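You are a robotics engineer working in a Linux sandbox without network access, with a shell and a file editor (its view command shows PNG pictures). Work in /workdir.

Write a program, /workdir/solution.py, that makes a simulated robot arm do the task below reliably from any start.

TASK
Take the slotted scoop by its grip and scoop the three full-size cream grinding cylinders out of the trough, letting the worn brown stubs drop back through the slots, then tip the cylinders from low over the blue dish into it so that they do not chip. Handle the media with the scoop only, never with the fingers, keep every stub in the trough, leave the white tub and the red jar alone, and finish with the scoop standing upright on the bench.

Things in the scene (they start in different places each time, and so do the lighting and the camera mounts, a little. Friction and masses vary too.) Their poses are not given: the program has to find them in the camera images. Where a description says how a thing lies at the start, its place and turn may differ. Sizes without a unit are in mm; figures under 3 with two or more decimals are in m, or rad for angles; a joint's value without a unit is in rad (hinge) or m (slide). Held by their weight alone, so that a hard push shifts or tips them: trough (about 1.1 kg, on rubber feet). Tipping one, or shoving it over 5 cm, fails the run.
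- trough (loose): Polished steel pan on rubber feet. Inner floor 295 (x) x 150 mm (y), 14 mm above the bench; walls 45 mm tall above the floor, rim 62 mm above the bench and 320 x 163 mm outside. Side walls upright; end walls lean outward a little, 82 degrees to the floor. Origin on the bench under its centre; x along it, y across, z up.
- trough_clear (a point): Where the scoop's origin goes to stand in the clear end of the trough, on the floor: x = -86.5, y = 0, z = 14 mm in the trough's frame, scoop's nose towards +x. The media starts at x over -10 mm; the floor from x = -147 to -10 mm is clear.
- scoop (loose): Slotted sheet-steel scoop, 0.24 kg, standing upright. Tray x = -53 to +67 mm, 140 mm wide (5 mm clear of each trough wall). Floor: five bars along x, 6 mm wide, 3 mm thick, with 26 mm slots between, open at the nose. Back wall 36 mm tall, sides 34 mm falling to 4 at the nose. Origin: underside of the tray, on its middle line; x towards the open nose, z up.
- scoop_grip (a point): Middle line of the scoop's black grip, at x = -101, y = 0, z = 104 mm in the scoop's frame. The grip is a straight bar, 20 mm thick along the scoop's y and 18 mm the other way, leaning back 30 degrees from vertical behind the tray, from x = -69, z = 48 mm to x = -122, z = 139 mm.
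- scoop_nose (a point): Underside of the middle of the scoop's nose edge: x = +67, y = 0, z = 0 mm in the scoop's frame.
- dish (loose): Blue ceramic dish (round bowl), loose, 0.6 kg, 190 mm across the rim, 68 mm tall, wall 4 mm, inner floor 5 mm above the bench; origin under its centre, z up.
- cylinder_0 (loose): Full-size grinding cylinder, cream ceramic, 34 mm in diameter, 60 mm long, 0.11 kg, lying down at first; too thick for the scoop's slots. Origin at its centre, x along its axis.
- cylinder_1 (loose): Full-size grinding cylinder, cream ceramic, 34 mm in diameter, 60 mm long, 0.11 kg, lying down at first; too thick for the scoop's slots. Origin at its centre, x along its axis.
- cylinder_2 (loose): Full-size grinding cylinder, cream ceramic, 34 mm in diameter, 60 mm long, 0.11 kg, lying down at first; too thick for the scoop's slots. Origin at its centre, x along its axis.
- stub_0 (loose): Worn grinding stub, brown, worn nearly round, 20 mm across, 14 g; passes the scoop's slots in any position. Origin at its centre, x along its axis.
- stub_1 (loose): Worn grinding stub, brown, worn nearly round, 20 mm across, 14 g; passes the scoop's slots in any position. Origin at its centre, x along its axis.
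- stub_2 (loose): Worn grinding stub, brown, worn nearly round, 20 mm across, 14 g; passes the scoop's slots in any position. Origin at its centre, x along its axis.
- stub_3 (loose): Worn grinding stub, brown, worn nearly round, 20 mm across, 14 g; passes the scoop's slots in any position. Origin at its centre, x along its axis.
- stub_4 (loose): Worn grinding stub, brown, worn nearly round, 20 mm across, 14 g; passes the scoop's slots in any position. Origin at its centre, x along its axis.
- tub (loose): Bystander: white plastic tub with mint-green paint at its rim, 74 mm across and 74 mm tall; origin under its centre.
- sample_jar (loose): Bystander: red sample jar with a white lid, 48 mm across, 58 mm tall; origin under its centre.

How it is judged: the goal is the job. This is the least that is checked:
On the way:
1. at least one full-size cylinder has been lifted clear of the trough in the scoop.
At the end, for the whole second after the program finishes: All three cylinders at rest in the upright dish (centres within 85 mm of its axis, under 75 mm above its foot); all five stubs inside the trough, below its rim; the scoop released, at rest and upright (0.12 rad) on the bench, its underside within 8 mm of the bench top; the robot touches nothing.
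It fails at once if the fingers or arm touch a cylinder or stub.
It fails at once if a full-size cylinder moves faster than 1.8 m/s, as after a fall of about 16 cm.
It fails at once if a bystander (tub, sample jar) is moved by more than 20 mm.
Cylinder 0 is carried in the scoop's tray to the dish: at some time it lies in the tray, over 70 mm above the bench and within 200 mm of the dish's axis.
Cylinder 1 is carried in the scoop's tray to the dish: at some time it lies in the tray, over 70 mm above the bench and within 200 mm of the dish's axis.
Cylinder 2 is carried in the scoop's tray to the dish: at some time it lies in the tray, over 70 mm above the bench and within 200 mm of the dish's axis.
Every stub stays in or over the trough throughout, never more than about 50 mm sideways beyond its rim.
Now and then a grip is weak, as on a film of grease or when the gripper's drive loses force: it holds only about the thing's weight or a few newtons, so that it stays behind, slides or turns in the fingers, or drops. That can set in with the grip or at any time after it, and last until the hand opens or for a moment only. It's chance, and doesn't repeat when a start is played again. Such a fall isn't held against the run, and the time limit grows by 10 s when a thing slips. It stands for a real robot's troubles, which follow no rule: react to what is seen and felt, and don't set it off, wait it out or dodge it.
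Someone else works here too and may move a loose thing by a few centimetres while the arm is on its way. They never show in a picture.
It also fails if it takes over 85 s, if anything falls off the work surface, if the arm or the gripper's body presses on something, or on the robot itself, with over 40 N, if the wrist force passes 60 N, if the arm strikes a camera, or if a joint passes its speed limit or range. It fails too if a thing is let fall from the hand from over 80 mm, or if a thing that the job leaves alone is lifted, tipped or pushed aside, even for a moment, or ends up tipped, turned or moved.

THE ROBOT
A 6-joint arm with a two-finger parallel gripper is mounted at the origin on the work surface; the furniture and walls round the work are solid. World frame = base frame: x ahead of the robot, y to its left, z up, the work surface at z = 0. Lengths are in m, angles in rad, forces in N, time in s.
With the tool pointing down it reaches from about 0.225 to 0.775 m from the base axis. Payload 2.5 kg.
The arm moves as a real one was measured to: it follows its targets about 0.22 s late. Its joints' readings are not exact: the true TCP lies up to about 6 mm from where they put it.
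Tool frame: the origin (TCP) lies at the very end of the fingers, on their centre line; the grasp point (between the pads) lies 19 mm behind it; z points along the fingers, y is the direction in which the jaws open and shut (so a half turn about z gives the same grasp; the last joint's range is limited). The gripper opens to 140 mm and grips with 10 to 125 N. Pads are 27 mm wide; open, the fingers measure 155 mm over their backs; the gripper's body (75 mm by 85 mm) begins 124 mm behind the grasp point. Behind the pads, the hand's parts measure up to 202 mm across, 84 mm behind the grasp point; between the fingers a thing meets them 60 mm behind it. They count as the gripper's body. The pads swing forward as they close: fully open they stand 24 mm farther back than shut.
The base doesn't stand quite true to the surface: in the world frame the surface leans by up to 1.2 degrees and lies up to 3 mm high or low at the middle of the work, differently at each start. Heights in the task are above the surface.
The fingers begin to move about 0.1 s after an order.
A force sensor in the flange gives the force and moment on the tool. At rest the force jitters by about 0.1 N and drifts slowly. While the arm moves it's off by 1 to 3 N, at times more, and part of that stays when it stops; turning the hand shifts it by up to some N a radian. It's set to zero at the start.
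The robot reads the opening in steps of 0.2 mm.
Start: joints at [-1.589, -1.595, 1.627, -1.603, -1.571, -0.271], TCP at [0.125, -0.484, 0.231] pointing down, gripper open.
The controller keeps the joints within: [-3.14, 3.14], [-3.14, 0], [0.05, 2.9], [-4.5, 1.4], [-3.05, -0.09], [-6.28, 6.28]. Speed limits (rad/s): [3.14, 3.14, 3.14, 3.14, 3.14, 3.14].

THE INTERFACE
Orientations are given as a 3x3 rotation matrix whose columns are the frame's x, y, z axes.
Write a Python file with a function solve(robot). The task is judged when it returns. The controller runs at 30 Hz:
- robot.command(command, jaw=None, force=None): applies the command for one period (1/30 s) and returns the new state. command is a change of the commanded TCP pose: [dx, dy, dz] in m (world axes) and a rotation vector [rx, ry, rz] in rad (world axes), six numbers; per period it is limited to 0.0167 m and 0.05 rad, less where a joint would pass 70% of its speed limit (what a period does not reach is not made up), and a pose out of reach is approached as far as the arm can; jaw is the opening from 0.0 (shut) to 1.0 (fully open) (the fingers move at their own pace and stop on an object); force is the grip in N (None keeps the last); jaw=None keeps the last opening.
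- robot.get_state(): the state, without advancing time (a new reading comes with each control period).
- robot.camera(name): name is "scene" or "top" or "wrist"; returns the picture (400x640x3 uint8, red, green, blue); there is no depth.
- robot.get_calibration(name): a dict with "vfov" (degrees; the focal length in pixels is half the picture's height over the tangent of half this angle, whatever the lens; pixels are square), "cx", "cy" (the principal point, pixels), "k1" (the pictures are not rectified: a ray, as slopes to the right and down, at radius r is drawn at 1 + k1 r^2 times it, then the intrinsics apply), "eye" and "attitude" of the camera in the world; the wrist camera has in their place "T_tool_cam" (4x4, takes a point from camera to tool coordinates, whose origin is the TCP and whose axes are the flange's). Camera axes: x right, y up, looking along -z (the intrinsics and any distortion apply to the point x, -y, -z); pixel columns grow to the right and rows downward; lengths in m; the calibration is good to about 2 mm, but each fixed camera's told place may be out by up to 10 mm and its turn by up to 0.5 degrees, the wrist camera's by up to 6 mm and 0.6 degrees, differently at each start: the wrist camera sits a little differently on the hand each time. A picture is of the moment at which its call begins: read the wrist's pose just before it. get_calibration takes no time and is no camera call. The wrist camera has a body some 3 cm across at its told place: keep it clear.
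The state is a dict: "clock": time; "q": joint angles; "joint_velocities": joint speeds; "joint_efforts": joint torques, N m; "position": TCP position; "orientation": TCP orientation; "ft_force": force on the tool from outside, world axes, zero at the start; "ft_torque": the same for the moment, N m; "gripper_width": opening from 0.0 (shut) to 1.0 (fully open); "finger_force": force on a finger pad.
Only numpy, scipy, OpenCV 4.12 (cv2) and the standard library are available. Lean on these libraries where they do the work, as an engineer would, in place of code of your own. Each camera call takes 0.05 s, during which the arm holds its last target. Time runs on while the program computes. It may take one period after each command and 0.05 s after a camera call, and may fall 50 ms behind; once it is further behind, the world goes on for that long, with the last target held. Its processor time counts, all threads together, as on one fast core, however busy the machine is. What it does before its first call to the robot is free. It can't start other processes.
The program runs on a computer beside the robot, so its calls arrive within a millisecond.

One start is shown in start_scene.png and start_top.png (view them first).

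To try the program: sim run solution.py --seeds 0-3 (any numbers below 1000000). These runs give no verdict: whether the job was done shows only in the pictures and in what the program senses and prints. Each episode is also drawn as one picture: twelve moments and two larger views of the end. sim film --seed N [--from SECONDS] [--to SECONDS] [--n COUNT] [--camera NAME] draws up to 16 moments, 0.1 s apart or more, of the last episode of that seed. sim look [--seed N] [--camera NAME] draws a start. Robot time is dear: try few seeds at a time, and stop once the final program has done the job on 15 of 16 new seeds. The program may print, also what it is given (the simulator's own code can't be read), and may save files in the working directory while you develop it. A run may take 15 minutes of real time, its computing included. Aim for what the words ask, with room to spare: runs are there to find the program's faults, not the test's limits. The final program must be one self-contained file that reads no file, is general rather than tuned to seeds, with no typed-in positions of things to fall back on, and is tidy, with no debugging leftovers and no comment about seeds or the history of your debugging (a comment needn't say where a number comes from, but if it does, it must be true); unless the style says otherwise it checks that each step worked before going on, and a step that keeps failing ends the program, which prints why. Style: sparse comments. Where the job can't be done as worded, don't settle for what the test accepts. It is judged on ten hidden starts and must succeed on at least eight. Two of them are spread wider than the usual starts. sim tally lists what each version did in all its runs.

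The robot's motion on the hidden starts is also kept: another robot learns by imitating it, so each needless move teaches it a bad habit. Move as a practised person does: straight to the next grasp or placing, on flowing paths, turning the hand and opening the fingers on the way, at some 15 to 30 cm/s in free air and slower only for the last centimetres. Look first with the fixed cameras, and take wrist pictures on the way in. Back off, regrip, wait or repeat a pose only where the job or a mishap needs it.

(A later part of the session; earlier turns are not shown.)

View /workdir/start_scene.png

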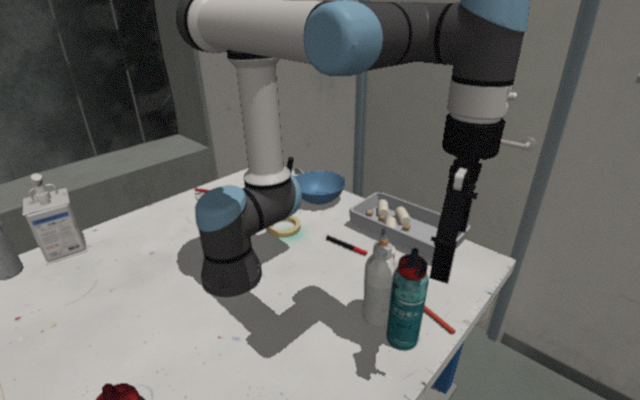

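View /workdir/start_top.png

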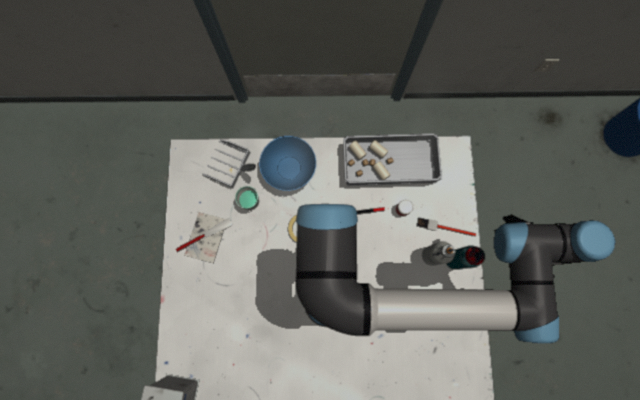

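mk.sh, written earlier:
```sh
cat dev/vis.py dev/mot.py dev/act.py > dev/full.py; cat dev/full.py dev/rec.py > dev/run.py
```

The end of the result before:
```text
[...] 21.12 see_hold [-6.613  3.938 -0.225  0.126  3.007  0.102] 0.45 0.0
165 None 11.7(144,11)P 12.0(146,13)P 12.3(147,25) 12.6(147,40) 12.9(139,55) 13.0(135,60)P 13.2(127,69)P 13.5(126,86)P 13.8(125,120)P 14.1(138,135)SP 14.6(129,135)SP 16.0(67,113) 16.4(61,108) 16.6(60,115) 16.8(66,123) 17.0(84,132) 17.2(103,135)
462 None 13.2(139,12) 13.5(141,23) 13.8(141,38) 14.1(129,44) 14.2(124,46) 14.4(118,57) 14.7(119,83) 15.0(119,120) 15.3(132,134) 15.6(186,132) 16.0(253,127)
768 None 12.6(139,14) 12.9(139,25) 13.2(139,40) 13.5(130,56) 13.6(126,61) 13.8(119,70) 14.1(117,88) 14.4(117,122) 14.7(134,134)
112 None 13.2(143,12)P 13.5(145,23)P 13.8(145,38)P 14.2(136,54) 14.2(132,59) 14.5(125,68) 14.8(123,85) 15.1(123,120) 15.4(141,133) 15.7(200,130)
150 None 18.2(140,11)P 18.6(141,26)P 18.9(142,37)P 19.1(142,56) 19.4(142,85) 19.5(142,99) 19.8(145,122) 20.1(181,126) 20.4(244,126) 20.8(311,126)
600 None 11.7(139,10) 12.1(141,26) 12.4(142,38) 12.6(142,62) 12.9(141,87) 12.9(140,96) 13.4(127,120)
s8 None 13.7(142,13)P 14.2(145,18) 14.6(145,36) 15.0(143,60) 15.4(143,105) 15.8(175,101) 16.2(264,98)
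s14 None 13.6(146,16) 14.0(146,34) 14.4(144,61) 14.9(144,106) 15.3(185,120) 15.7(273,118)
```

```bash
cd /workdir && wc -l solution.py && cat -n solution.py | sed -n 1,480p
```

```bash
cd /workdir && cat -n solution.py | sed -n 480,1000p
```

```bash
cd /workdir && cat dev/rec.py mk.sh dev/ed.py; sim tally; ls pics | tail -30
```

```text
1146 solution.py
     1	"""Scoops the full-size cylinders out of the trough and tips them into the dish.
     2	
     3	The top camera finds the things; wrist pictures taken on the way keep correcting the moves.
     4	"""
     5	import itertools
     6	from collections import deque
     7	
     8	import cv2
     9	import numpy as np
    10	from numpy.linalg import inv, norm
    11	from scipy.optimize import least_squares
    12	from scipy.spatial.transform import Rotation
    13	
    14	cv2.setNumThreads(1)
    15	MM, DEG = 1e-3, np.pi / 180
    16	
    17	GRIP = np.array([-0.101, 0, 0.104])
    18	NOSE, HEEL = np.array([0.067, 0, 0]), np.array([-0.053, 0, 0])
    19	FLOOR, RIM, CLEAR_X, END_X = 0.014, 0.062, -0.0865, 0.1475
    20	DISH_RADIUS, DISH_EDGE = 0.095, 0.066
    21	CYLINDERS, CYLINDER_AREA = 3, 0.034 * 0.060
    22	
    23	
    24	class Failure(Exception):
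    25	    pass
    26	
    27	
    28	class Slip(Exception):
    29	    pass
    30	
    31	
    32	# ---------------------------------------------------------------- geometry
    33	
    34	def pose(p=(0, 0, 0), yaw=0.0, pitch=0.0, roll=0.0):
    35	    """Positive pitch is nose down."""
    36	    T = np.eye(4)
    37	    T[:3, :3] = Rotation.from_euler("ZYX", [yaw, pitch, roll]).as_matrix()
    38	    T[:3, 3] = p
    39	    return T
    40	
    41	
    42	def frame(R, p):
    43	    T = np.eye(4)
    44	    T[:3, :3], T[:3, 3] = R, p
    45	    return T
    46	
    47	
    48	def angles(T):
    49	    return np.array([np.arctan2(T[1, 0], T[0, 0]), -np.arcsin(np.clip(T[2, 0], -1, 1)), np.arctan2(T[2, 1], T[2, 2])])
    50	
    51	
    52	def wrap(a):
    53	    return (a + np.pi) % (2 * np.pi) - np.pi
    54	
    55	
    56	def at(T, p):
    57	    return np.asarray(p, float) @ T[:3, :3].T + T[:3, 3]
    58	
    59	
    60	def upright(T):
    61	    return pose(T[:3, 3], angles(T)[0])
    62	
    63	
    64	def lean(T):
    65	    return np.arccos(np.clip(T[2, 2], -1, 1))
    66	
    67	
    68	def placed(base, point, where, pitch, roll=0.0):
    69	    """Scoop pose that puts one of its points at a place in the base frame."""
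    70	    return base @ pose(where, 0, pitch, roll) @ pose(-point)
    71	
    72	
    73	def twist(d, pivot):
    74	    R = Rotation.from_rotvec(d[3:]).as_matrix()
    75	    return frame(R, d[:3] + pivot - R @ pivot)
    76	
    77	
    78	def untwist(T, pivot):
    79	    return np.r_[at(T, pivot) - pivot, Rotation.from_matrix(T[:3, :3]).as_rotvec()]
    80	
    81	
    82	def median_pose(poses, pivot):
    83	    last = poses[-1]
    84	    return last @ twist(np.median([untwist(inv(last) @ T, pivot) for T in poses], axis=0), pivot)
    85	
    86	
    87	def lattice(**axes):
    88	    """Twists on a grid; each axis is given as (half range, step), in mm or degrees."""
    89	    values = []
    90	    for name, unit in zip(("x", "y", "z", "roll", "pitch", "yaw"), (MM, MM, MM, DEG, DEG, DEG)):
    91	        half, step = axes.get(name, (0, 1))
    92	        values.append(np.arange(-half, half + step / 2, step) * unit)
    93	    return np.array(list(itertools.product(*values)), np.float32)
    94	
    95	
    96	def spread(mm, deg):
    97	    return np.r_[np.multiply(mm, MM), np.multiply(deg, DEG)]
    98	
    99	
   100	def box(x, y, z):
   101	    return np.array(list(itertools.product(x, y, z))) * MM
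   102	
   103	
   104	def in_reach(p):
   105	    return 0.2 < np.hypot(p[0], p[1]) < 0.9
   106	
   107	
   108	# ---------------------------------------------------------------- pictures
   109	
   110	def disc(size):
   111	    return cv2.getStructuringElement(cv2.MORPH_ELLIPSE, (size, size))
   112	
   113	
   114	def opened(mask, size):
   115	    return cv2.morphologyEx(mask.astype(np.uint8), cv2.MORPH_OPEN, disc(size), borderValue=0)
   116	
   117	
   118	def sample(image, uv, border=cv2.BORDER_REPLICATE):
   119	    flat = uv.reshape(len(uv), -1, 2).astype(np.float32)
   120	    return cv2.remap(image, flat, None, cv2.INTER_LINEAR, borderMode=border).reshape(uv.shape[:-1])
   121	
   122	
   123	def blobs(mask, least, most=np.inf):
   124	    _, _, stats, centres = cv2.connectedComponentsWithStats(mask.astype(np.uint8))
   125	    area = stats[:, cv2.CC_STAT_AREA]
   126	    return [centres[i] for i in np.argsort(-area) if i and least <= area[i] <= most]
   127	
   128	
   129	class View:
   130	    def __init__(self, rgb, cal, T, hand=None):
   131	        self.T, self.hand = T, hand
   132	        self.focal = rgb.shape[0] / 2 / np.tan(cal["vfov"] * DEG / 2)
   133	        self.centre, self.k1 = np.array([cal["cx"], cal["cy"]]), cal["k1"]
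   134	        smooth = cv2.GaussianBlur(rgb, (0, 0), 0.8)
   135	        pixels = smooth[::5, ::5].reshape(-1, 3)
   136	        level = pixels.mean(1)
   137	        black, low, high = np.percentile(level, [0.3, 86, 97]).astype(np.float32)
   138	        white = np.median(pixels[(level >= low) & (level <= high)], axis=0).astype(np.float32)
   139	        # Colours run from 0 at the picture's black to 1 at the bench's white.
   140	        self.r, self.g, self.b = (np.maximum(c - black, 0) / (w - black) for c, w in zip(cv2.split(smooth), white))
   141	        self.grey = (self.r + self.g + self.b) / 3
   142	        sharp = np.maximum(cv2.cvtColor(rgb, cv2.COLOR_RGB2GRAY) - black, 0)
   143	        self.log = np.log(sharp / (white.mean() - black) + 0.13)
   144	        self.clear = np.ones(self.grey.shape, np.float32)
   145	
   146	    def hide_fingers(self):
   147	        _, labels = cv2.connectedComponents(cv2.dilate(opened(self.grey < 0.06, 3), disc(7)))
   148	        self.clear[np.isin(labels, np.setdiff1d(labels[-1], [0]))] = 0
   149	
   150	    def brown(self):
   151	        r, g, b = self.r, self.g, self.b
   152	        return (r > 1.35 * b + 0.03) & (g < 0.88 * r) & (g > 0.55 * r) & (g > 1.1 * b)
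   153	
   154	    def blueness(self):
   155	        return (self.b - self.r) / (self.b + self.r + 0.06)
   156	
   157	    def yellowness(self):
   158	        warm = (self.r + self.g) / 2
   159	        return (warm - self.b) / (warm + self.b + 0.05)
   160	
   161	    def depth(self, P):
   162	        return (self.T[:3, 3] - P) @ self.T[:3, 2]
   163	
   164	    def project(self, P):
   165	        q = (P - self.T[:3, 3]) @ self.T[:3, :3]
   166	        s = q[..., :2] * [1, -1] / np.maximum(-q[..., 2:], 0.02)
   167	        r2 = np.minimum((s * s).sum(-1, keepdims=True), 3)
   168	        return self.centre + self.focal * s * (1 + self.k1 * r2)
   169	
   170	    def locate(self, uv, z):
   171	        """Where pixels meet the level plane at height z."""
   172	        drawn = s = (np.asarray(uv, float) - self.centre) / self.focal
   173	        for _ in range(4):
   174	            s = drawn / (1 + self.k1 * (s * s).sum(-1, keepdims=True))
   175	        ray = np.concatenate([s * [1, -1], -np.ones_like(s[..., :1])], -1) @ self.T[:3, :3].T
   176	        return self.T[:3, 3] + ray * (z - self.T[2, 3]) / np.minimum(ray[..., 2:], -1e-3)
   177	
   178	    def hide(self, solids):
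   179	        """Masks convex solids, each given by its corners."""
   180	        mask = np.zeros(self.grey.shape, np.uint8)
   181	        for corners in solids:
   182	            cv2.fillConvexPoly(mask, cv2.convexHull(self.project(corners).round().astype(np.int32)), 1)
   183	        self.clear[cv2.dilate(mask, np.ones((3, 3), np.uint8)) > 0] = 0
   184	
   185	
   186	# ---------------------------------------------------------------- edge models
   187	
   188	class Shape:
   189	    """Straight edges in short pieces. An edge is (start, end, direction of its brighter side, credit for the
   190	    opposite contrast, how far it bulges to the brighter side, normal of the face it needs in view), in mm."""
   191	
   192	    def __init__(self, edges, piece, pivot):
   193	        rows = []
   194	        for a, b, *rest in edges:
   195	            a, b = np.multiply(a, MM), np.multiply(b, MM)
   196	            n = max(1, round(norm(b - a) / piece))
   197	            rows += [(a + np.outer((i + np.linspace(0.06, 0.94, 8)) / n, b - a), *rest) for i in range(n)]
   198	        self.points, self.bright, self.credit, self.bulge, self.face = (np.array(c, float) for c in zip(*rows))
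   199	        self.middle, self.pivot = self.points.mean(1), np.multiply(pivot, MM)
   200	
   201	
   202	ANY = (0, 0, 0)
   203	
   204	
   205	def trough_shape():
   206	    rims, edges = [], []
   207	    for s in (-1, 1):
   208	        rims += [((-140, 78 * s, 59.5), (140, 78 * s, 59.5), (0, s, 0))]
   209	        rims += 2 * [((157 * s, -64, 59.5), (157 * s, 64, 59.5), (s, 0, 0))]
   210	        rims += [((157 * s, 66 * t, 59.5), (145 * s, 78 * t, 59.5), (s, t, 0)) for t in (-1, 1)]
   211	        edges += [((-140, 75 * s, 14), (140, 75 * s, 14), (0, -s, 0), 0.4, 0, (0, -s, 0)),
   212	                  ((147.5 * s, -68, 14), (147.5 * s, 68, 14), (-s, 0, 0), 0.6, 0, (-s, 0, 0))]
   213	    edges += [(*rim, credit, bulge, ANY) for rim in rims for credit, bulge in ((0.5, -3), (0.8, 2.7))]
   214	    return Shape(edges, 45 * MM, (0, 0, 40))
   215	
   216	
   217	def scoop_shape(with_grip):
   218	    edges = [((-53, -66, 36), (-53, 66, 36), (1, 0, 0), 0.8, 0, ANY),
   219	             ((-50, -66, 36), (-50, 66, 36), (-1, 0, 0), 0.5, 0, ANY),
   220	             ((-50, -60, 3), (-50, 60, 3), (1, 0, 0), 0.3, 0, (1, 0, 0))]
   221	    for s in (-1, 1):
   222	        out, inward = (0, s, 0), (0, -s, 0)
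   223	        for y, credit in ((67 * s, 0.3), (70 * s, 0.8)):
   224	            edges += [((-48, y, 34), (17, y, 34), out, credit, 0, ANY), ((17, y, 34), (62, y, 7), out, credit, 0, ANY)]
   225	        edges += [((-46, 67 * s, 3), (60, 67 * s, 3), inward, 0.3, 0, inward),
   226	                  ((64, 66 * s, 4), (64, 69 * s, 4), (1, 0, 0), 0.3, 0, ANY)]
   227	        edges += [((-44, y + 3 * s, 2), (48, y + 3 * s, 2), out, 0.7, 0, ANY) for y in (-32, 0, 32)]
   228	        if with_grip:
   229	            edges += 2 * [((-73, 0, 55), (-119, 0, 134), out, 0, 10, ANY)]
   230	    for s in (-1, 0, 0, 1):
   231	        edges += [((-68 + 2 * s, -3, 47), (-68 - 2 * s, 3, 47), (3, 2 * s, 0), 0, 9.5, ANY)]
   232	    if with_grip:
   233	        edges += 2 * [((-120, -5, 135), (-120, 5, 135), (-1, 0, 0), 0, 9, ANY)]
   234	    return Shape(edges, 35 * MM, (-20, 0, 20) if with_grip else GRIP / MM)
   235	
   236	
   237	TROUGH, SCOOP, TRAY = trough_shape(), scoop_shape(True), scoop_shape(False)
   238	SCOOP_SOLIDS = ([box((-53, -50), (-70, 70), (0, 36)),
   239	                 np.r_[box((-80, -58), (-11, 11), (40,)), box((-135, -110), (-11, 11), (143,))]]
   240	                + [np.r_[box((-53, 17), y, (0, 34)), box((67,), y, (0, 4))] for y in ((-70, -61), (61, 70))]
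   241	                + [box((-53, 67), (y - 3, y + 3), (0, 3)) for y in (-32, 0, 32)])
   242	FOOTPRINT = box((-53, 67), (-70, 70), (0,))
   243	
   244	
   245	class Evidence:
   246	    """Edge strength across each piece of a shape, and how a twist of the shape shifts the pieces."""
   247	    STEP = 0.5
   248	
   249	    def __init__(self, view, shape, T, reach):
   250	        uv = view.project(at(T, shape.points))
   251	        along = uv[:, -1] - uv[:, 0]
   252	        normal = along[:, ::-1] * [1, -1] / (norm(along, axis=1, keepdims=True) + 1e-9)
   253	        middle = at(T, shape.middle)
   254	        centre = view.project(middle)
   255	
   256	        def shift(direction):
   257	            return ((view.project(at(T, shape.middle + 1e-4 * direction)) - centre) * normal).sum(-1) / 1e-4
   258	
   259	        normal *= np.where(shift(shape.bright) < 0, -1, 1)[:, None]
   260	        slides = np.broadcast_to(np.eye(3)[:, None], (3, *middle.shape))
   261	        self.J = shift(np.r_[slides, np.cross(slides, shape.middle - shape.pivot)]).T
   262	        self.offsets = np.arange(-reach, reach + 0.1, self.STEP)
   263	        bulge = shape.bulge * MM * view.focal / view.depth(middle)
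   264	        across = (bulge[:, None] + np.arange(-reach - 1, reach + 1.1, self.STEP)).astype(np.float32)
   265	        uv, normal = uv.astype(np.float32), normal.astype(np.float32)
   266	        grid = np.stack([uv[:, :, None, k] + (normal[:, k, None] * across)[:, None] for k in (0, 1)], -1)
   267	        level = sample(view.log, grid)
   268	        clear = sample(view.clear, grid, cv2.BORDER_CONSTANT)[..., 2:-2]
   269	        clear *= (((at(inv(T), view.T[:3, 3]) - shape.middle) * shape.face).sum(1) >= 0)[:, None, None]
   270	        slope = ((level[..., 4:] - level[..., :-4]) * clear).sum(1) / (clear.sum(1) + 1) / 2
   271	        self.seen = clear.mean(1)
   272	        opposite = self.peaks(-slope) * shape.credit[:, None].astype(np.float32)
   273	        self.strength = np.maximum(self.peaks(slope), opposite) * self.seen
   274	
   275	    @staticmethod
   276	    def peaks(slope):
   277	        slope = np.maximum(slope, 0)
   278	        top = cv2.dilate(slope, np.ones((1, 7), np.uint8)) + 1e-6
   279	        share = slope / top
   280	        return share * share * share * top / (top + 0.05)
   281	
   282	    def scores(self, twists, slack=0):
   283	        """Mean strength of the pieces in view, for each twist."""
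   284	        strength = cv2.dilate(self.strength, np.ones((1, 2 * int(slack / self.STEP) + 1), np.uint8))
   285	        pieces, n = strength.shape
   286	        index = np.clip(twists @ (self.J.T / self.STEP).astype(np.float32) + n / 2, 0, n - 1).astype(np.int32)
   287	        index += n * np.arange(pieces, dtype=np.int32)
   288	        return strength.take(index).sum(1) / (self.seen.take(index).sum(1) + 0.05 * pieces)
   289	
   290	    def settle(self, away, sigma):
   291	        """Twist onto the nearest edges, for a shape that is `away` from a prior of the given spread."""
   292	        d = np.zeros(6)
   293	        for width in (1.5, 1.2, 1.0, 0.8, 0.8):
   294	            w = self.strength * np.exp(-0.5 * ((self.offsets - (self.J @ d)[:, None]) / width) ** 2)
   295	            target = w @ self.offsets / (w.sum(1) + 1e-9)
   296	            A = self.J.T * w.max(1) * 2
   297	            d = np.linalg.solve(A @ self.J + np.diag(sigma ** -2.0), A @ target - away / sigma ** 2)
   298	        return d
   299	
   300	
   301	def fit(view, shape, T0, sigma, fine, coarse=None, margin=0.0, enough=1.0):
   302	    """Pose of a shape near T0, its score, and the share of it in view. The coarse lattice is tried
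   303	    unless the score at T0 is enough, and a pose from it has to win by the margin."""
   304	    def refine(prior):
   305	        scores = Evidence(view, shape, prior, 12).scores(fine, slack=0.5) - 3 * norm(fine[:, :3], axis=1)
   306	        T = prior @ twist(fine[scores.argmax()], shape.pivot)
   307	        for _ in range(2):
   308	            evidence = Evidence(view, shape, T, 5)
   309	            d = evidence.settle(untwist(inv(prior) @ T, shape.pivot), sigma)
   310	            T = T @ twist(d, shape.pivot)
   311	        return T, evidence.scores(d[None].astype(np.float32))[0], evidence.seen[:, 10].mean()
   312	
   313	    best = first = refine(T0)
   314	    if coarse is None or first[1] > enough or first[2] < 0.15:
   315	        return best
   316	    scale = view.focal / max(view.depth(T0[:3, 3]), 0.25)
   317	    reach = int((1.7 * np.abs(coarse[:, :2]).max() + 0.01) * scale)
   318	    scores = Evidence(view, shape, T0, reach).scores(coarse, slack=max(1.0, 0.0025 * scale))
   319	    to_beat = first[1] + margin
   320	    for _ in range(3):
   321	        d = coarse[scores.argmax()]
   322	        scores[(np.abs(coarse - d) < spread([7] * 3, [4.5] * 3)).all(1)] = 0
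   323	        other = refine(T0 @ twist(d, shape.pivot))
   324	        worth = other[1] - 0.4 * max(first[2] - other[2], 0)
   325	        if worth > to_beat:
   326	            best, to_beat = other, worth
   327	    return best
   328	
   329	
   330	def search(view, shape, guesses, slide, sigma, fine, keep=4):
   331	    """Best pose, and its score, from many rough guesses."""
   332	    starts = []
   333	    for T in guesses:
   334	        reach = int(0.05 * view.focal / max(view.depth(T[:3, 3]), 0.25))
   335	        evidence = Evidence(view, shape, T, reach)
   336	        scores = evidence.scores(slide, slack=reach / 25) * min(1, evidence.seen.mean() / 0.6)
   337	        starts.append((scores.max(), T @ twist(slide[scores.argmax()], shape.pivot)))
   338	    starts.sort(key=lambda s: -s[0])
   339	    fits = [fit(view, shape, T, sigma, fine) for _, T in starts[:keep]]
   340	    return max([(T, score * min(1, seen / 0.6)) for T, score, seen in fits], key=lambda f: f[1], default=(None, 0.0))
   341	
   342	
   343	# ---------------------------------------------------------------- finding things
   344	
   345	FLAT, FREE = spread([50, 50, 1], [0.2, 0.2, 20]), spread([50, 50, 20], [5, 5, 20])
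   346	FAR_FINE = lattice(x=(9, 3), y=(9, 3), yaw=(4, 2))
   347	FREE_FINE = lattice(x=(4, 2), y=(4, 2), z=(8, 4), roll=(9, 3), pitch=(6, 3), yaw=(4, 2))
   348	TROUGH_SLIDE = lattice(x=(42, 6), y=(30, 5), yaw=(6, 3))
   349	SCOOP_SLIDE = lattice(x=(24, 4), y=(24, 4), yaw=(6, 3))
   350	FALLEN_SLIDE = lattice(x=(20, 5), y=(12, 4), z=(16, 8), yaw=(6, 3))
   351	SWUNG_SLIDE = lattice(x=(28, 4), z=(42, 6), pitch=(4, 2))
   352	MID_GRIP = np.array([-0.095, 0, 0.093])
   353	
   354	
   355	def find_upright(view, shape, anchors, point, slide, enough):
   356	    """Best upright pose of a shape with the given point near one of the anchors."""
   357	    best = (None, 0.0)
   358	    for anchor in anchors:
   359	        guesses = [pose(anchor, yaw) @ pose(np.negative(point)) for yaw in np.arange(0, 360, 15) * DEG]
   360	        best = max(best, search(view, shape, guesses, slide, FLAT, FAR_FINE), key=lambda f: f[1])
   361	        if best[1] > enough:
   362	            break
   363	    return best
   364	
   365	
   366	def find_trough(view):
   367	    """The brown stubs mark the trough and its far end."""
   368	    left = np.array([view.locate(uv, 0.025) for uv in blobs(view.brown(), 4, 200)]).reshape(-1, 3)
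   369	    left = left[[in_reach(p) for p in left]]
   370	    anchors = []
   371	    while len(left) and len(anchors) < 3:
   372	        near = norm(left[:, None] - left, axis=2) < 0.12
   373	        group = near[near.sum(1).argmax()]
   374	        anchors.append(left[group].mean(0))
   375	        left = left[~group]
   376	    return find_upright(view, TROUGH, anchors, (0.075, 0, 0.025), TROUGH_SLIDE, 0.3)
   377	
   378	
   379	def dark_spots(view, width):
   380	    """Pixels that may be the black grip, the likeliest first; width is the grip's, in pixels."""
   381	    around = cv2.morphologyEx(view.grey, cv2.MORPH_CLOSE, np.ones((2 * width + 1,) * 2, np.uint8))
   382	    brightest = np.minimum(np.maximum.reduce([view.r, view.g, view.b]), 1)
   383	    dark = cv2.GaussianBlur((around - view.grey) * (1 - brightest) ** 2 * view.clear, (0, 0), 0.42 * width)
   384	    rows, cols = np.nonzero((dark == cv2.dilate(dark, np.ones((3 * width - 1,) * 2, np.uint8))) & (dark > 0.04))
   385	    return np.c_[cols, rows][np.argsort(-dark[rows, cols])]
   386	
   387	
   388	def find_scoop(view):
   389	    anchors = [p for p in view.locate(dark_spots(view, 6), MID_GRIP[2]) if in_reach(p)]
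   390	    return find_upright(view, SCOOP, anchors[:14], MID_GRIP, SCOOP_SLIDE, 0.37)
   391	
   392	
   393	def find_fallen_scoop(view, last, bench):
   394	    """The scoop may have come to rest askew, on a rim or on the media."""
   395	    spots = dark_spots(view, 18)
   396	    spots = spots[norm((view.locate(spots, 0.1) - at(last, MID_GRIP))[:, :2], axis=1) < 0.25]
   397	    best = (None, 0.0)
   398	    for uv in spots[:3]:
   399	        guesses = []
   400	        for yaw, pitch, roll in itertools.product(range(-45, 46, 15), range(-45, 46, 15), (-20, 0, 20)):
   401	            T = pose((0, 0, 0), angles(last)[0] + yaw * DEG, pitch * DEG, roll * DEG)
   402	            height = bench + 0.014 + at(T, MID_GRIP)[2] - at(T, FOOTPRINT)[:, 2].min()
   403	            guesses.append(pose(view.locate(uv, height)) @ T @ pose(-MID_GRIP))
   404	        best = max(best, search(view, SCOOP, guesses, FALLEN_SLIDE, FREE, FREE_FINE, 10), key=lambda f: f[1])
   405	        if best[1] > 0.33:
   406	            break
   407	    return best
   408	
   409	
   410	RING = np.array([(np.cos(a), np.sin(a), 0) for a in np.arange(72) * 5 * DEG])
   411	DISH_SLIDE = lattice(x=(56, 4), y=(56, 4))[:, :3]
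   412	
   413	
   414	def fit_dish(view, foot, z_spread):
   415	    """Foot of the dish from the blue edge of its rim, and the share of the rim that was found."""
   416	    centre = foot + [0, 0, DISH_EDGE]
   417	    grid = view.project(centre + RING[:, None] * (DISH_RADIUS + np.arange(-60, 61) * MM)[:, None])
   418	    level = sample(np.clip(view.blueness(), 0, 0.25), grid)
   419	    clear = cv2.erode(sample(view.clear, grid, cv2.BORDER_CONSTANT), np.ones((1, 9), np.uint8))
   420	    drop = cv2.GaussianBlur((level[:, :-8] - level[:, 8:]) * clear[:, 4:-4], (9, 1), 2)
   421	    hit = drop.max(1) > 0.09
   422	    if hit.sum() < 12:
   423	        return foot, 0.0
   424	    uv = grid[:, 4:-4][hit, drop.argmax(1)[hit]]
   425	
   426	    def misfit(c):
   427	        off = norm(view.locate(uv, c[2]) - c, axis=1) - DISH_RADIUS
   428	        return np.r_[np.arctan(off / 0.002), (c[2] - centre[2]) / z_spread]
   429	
   430	    guesses = centre + DISH_SLIDE
   431	    votes = (np.abs(norm(view.locate(uv, centre[2]) - guesses[:, None], axis=2) - DISH_RADIUS) < 0.005).sum(1)
   432	    best = least_squares(misfit, guesses[votes.argmax()], x_scale=MM, max_nfev=8)
   433	    return best.x - [0, 0, DISH_EDGE], (np.abs(best.fun[:-1]) < 1.1).sum() / len(RING)
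   434	
   435	
   436	def find_dish(view):
   437	    centres = [view.locate(uv, DISH_EDGE) for uv in blobs(view.blueness() > 0.17, 600)]
   438	    found = [fit_dish(view, p * [1, 1, 0], 0.002) for p in centres if in_reach(p)]
   439	    return max(found, key=lambda f: f[1], default=(None, 0.0))
   440	
   441	
   442	# ---------------------------------------------------------------- looking at the media
   443	
   444	CELL = 1.5 * MM
   445	
   446	
   447	def plane(x, y, z):
   448	    return np.stack(np.meshgrid(np.arange(*x, CELL), np.arange(*y, CELL), [z], indexing="ij"), -1)[:, :, 0]
   449	
   450	
   451	TRAY_PLANE = plane((-0.052, 0.09), (-0.075, 0.075), 0.003)
   452	MEDIA_PLANE = plane((-0.005, 0.145), (-0.072, 0.072), 0.03)
   453	DISH_PLANE = plane((-0.085, 0.085), (-0.085, 0.085), 0.04)
   454	OVER_BARS = (np.abs((TRAY_PLANE[..., 1] + 0.016) % 0.032 - 0.016) < 0.0016) & (TRAY_PLANE[..., 0] < 0.055)
   455	ON_GRIP, PAST_GRIP = plane((-0.078, -0.073), (-0.004, 0.004), 0.06), plane((-0.048, -0.04), (-0.008, 0.008), 0.036)
   456	
   457	
   458	def cream_tint(view, trough):
   459	    """The cylinders' yellowness in this light: they cover a quarter of the trough's far half, the yellower stubs less."""
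   460	    return np.percentile(sample(view.yellowness(), view.project(at(trough, MEDIA_PLANE))), 85)
   461	
   462	
   463	def tray_contents(view, T, tint):
   464	    """Masks of cream and of brown over the tray."""
   465	    uv = view.project(at(T, TRAY_PLANE))
   466	    yellow = sample(view.yellowness(), uv)
   467	    brown = yellow > max(tint, np.percentile(yellow, 85)) + 0.05
   468	    cream = opened((yellow > 0.65 * tint) & (cv2.dilate(brown.astype(np.uint8), disc(5)) == 0), 3)
   469	    highlights = cv2.morphologyEx(cream, cv2.MORPH_CLOSE, disc(15)) & (sample(view.grey, uv) > 0.85)
   470	    return opened(cv2.morphologyEx(cream | highlights, cv2.MORPH_CLOSE, disc(3)), 13), brown
   471	
   472	
   473	def across_tips(cream):
   474	    """Whether a cylinder lies crosswise on the very tips of the bars."""
   475	    row = cream[np.searchsorted(TRAY_PLANE[:, 0, 0], NOSE[0] + 0.004)]
   476	    return np.convolve(row, np.ones(30)).max() == 30
   477	
   478	
   479	def cylinders_worth(mask):
   480	    return mask.sum() * CELL ** 2 / CYLINDER_AREA
```

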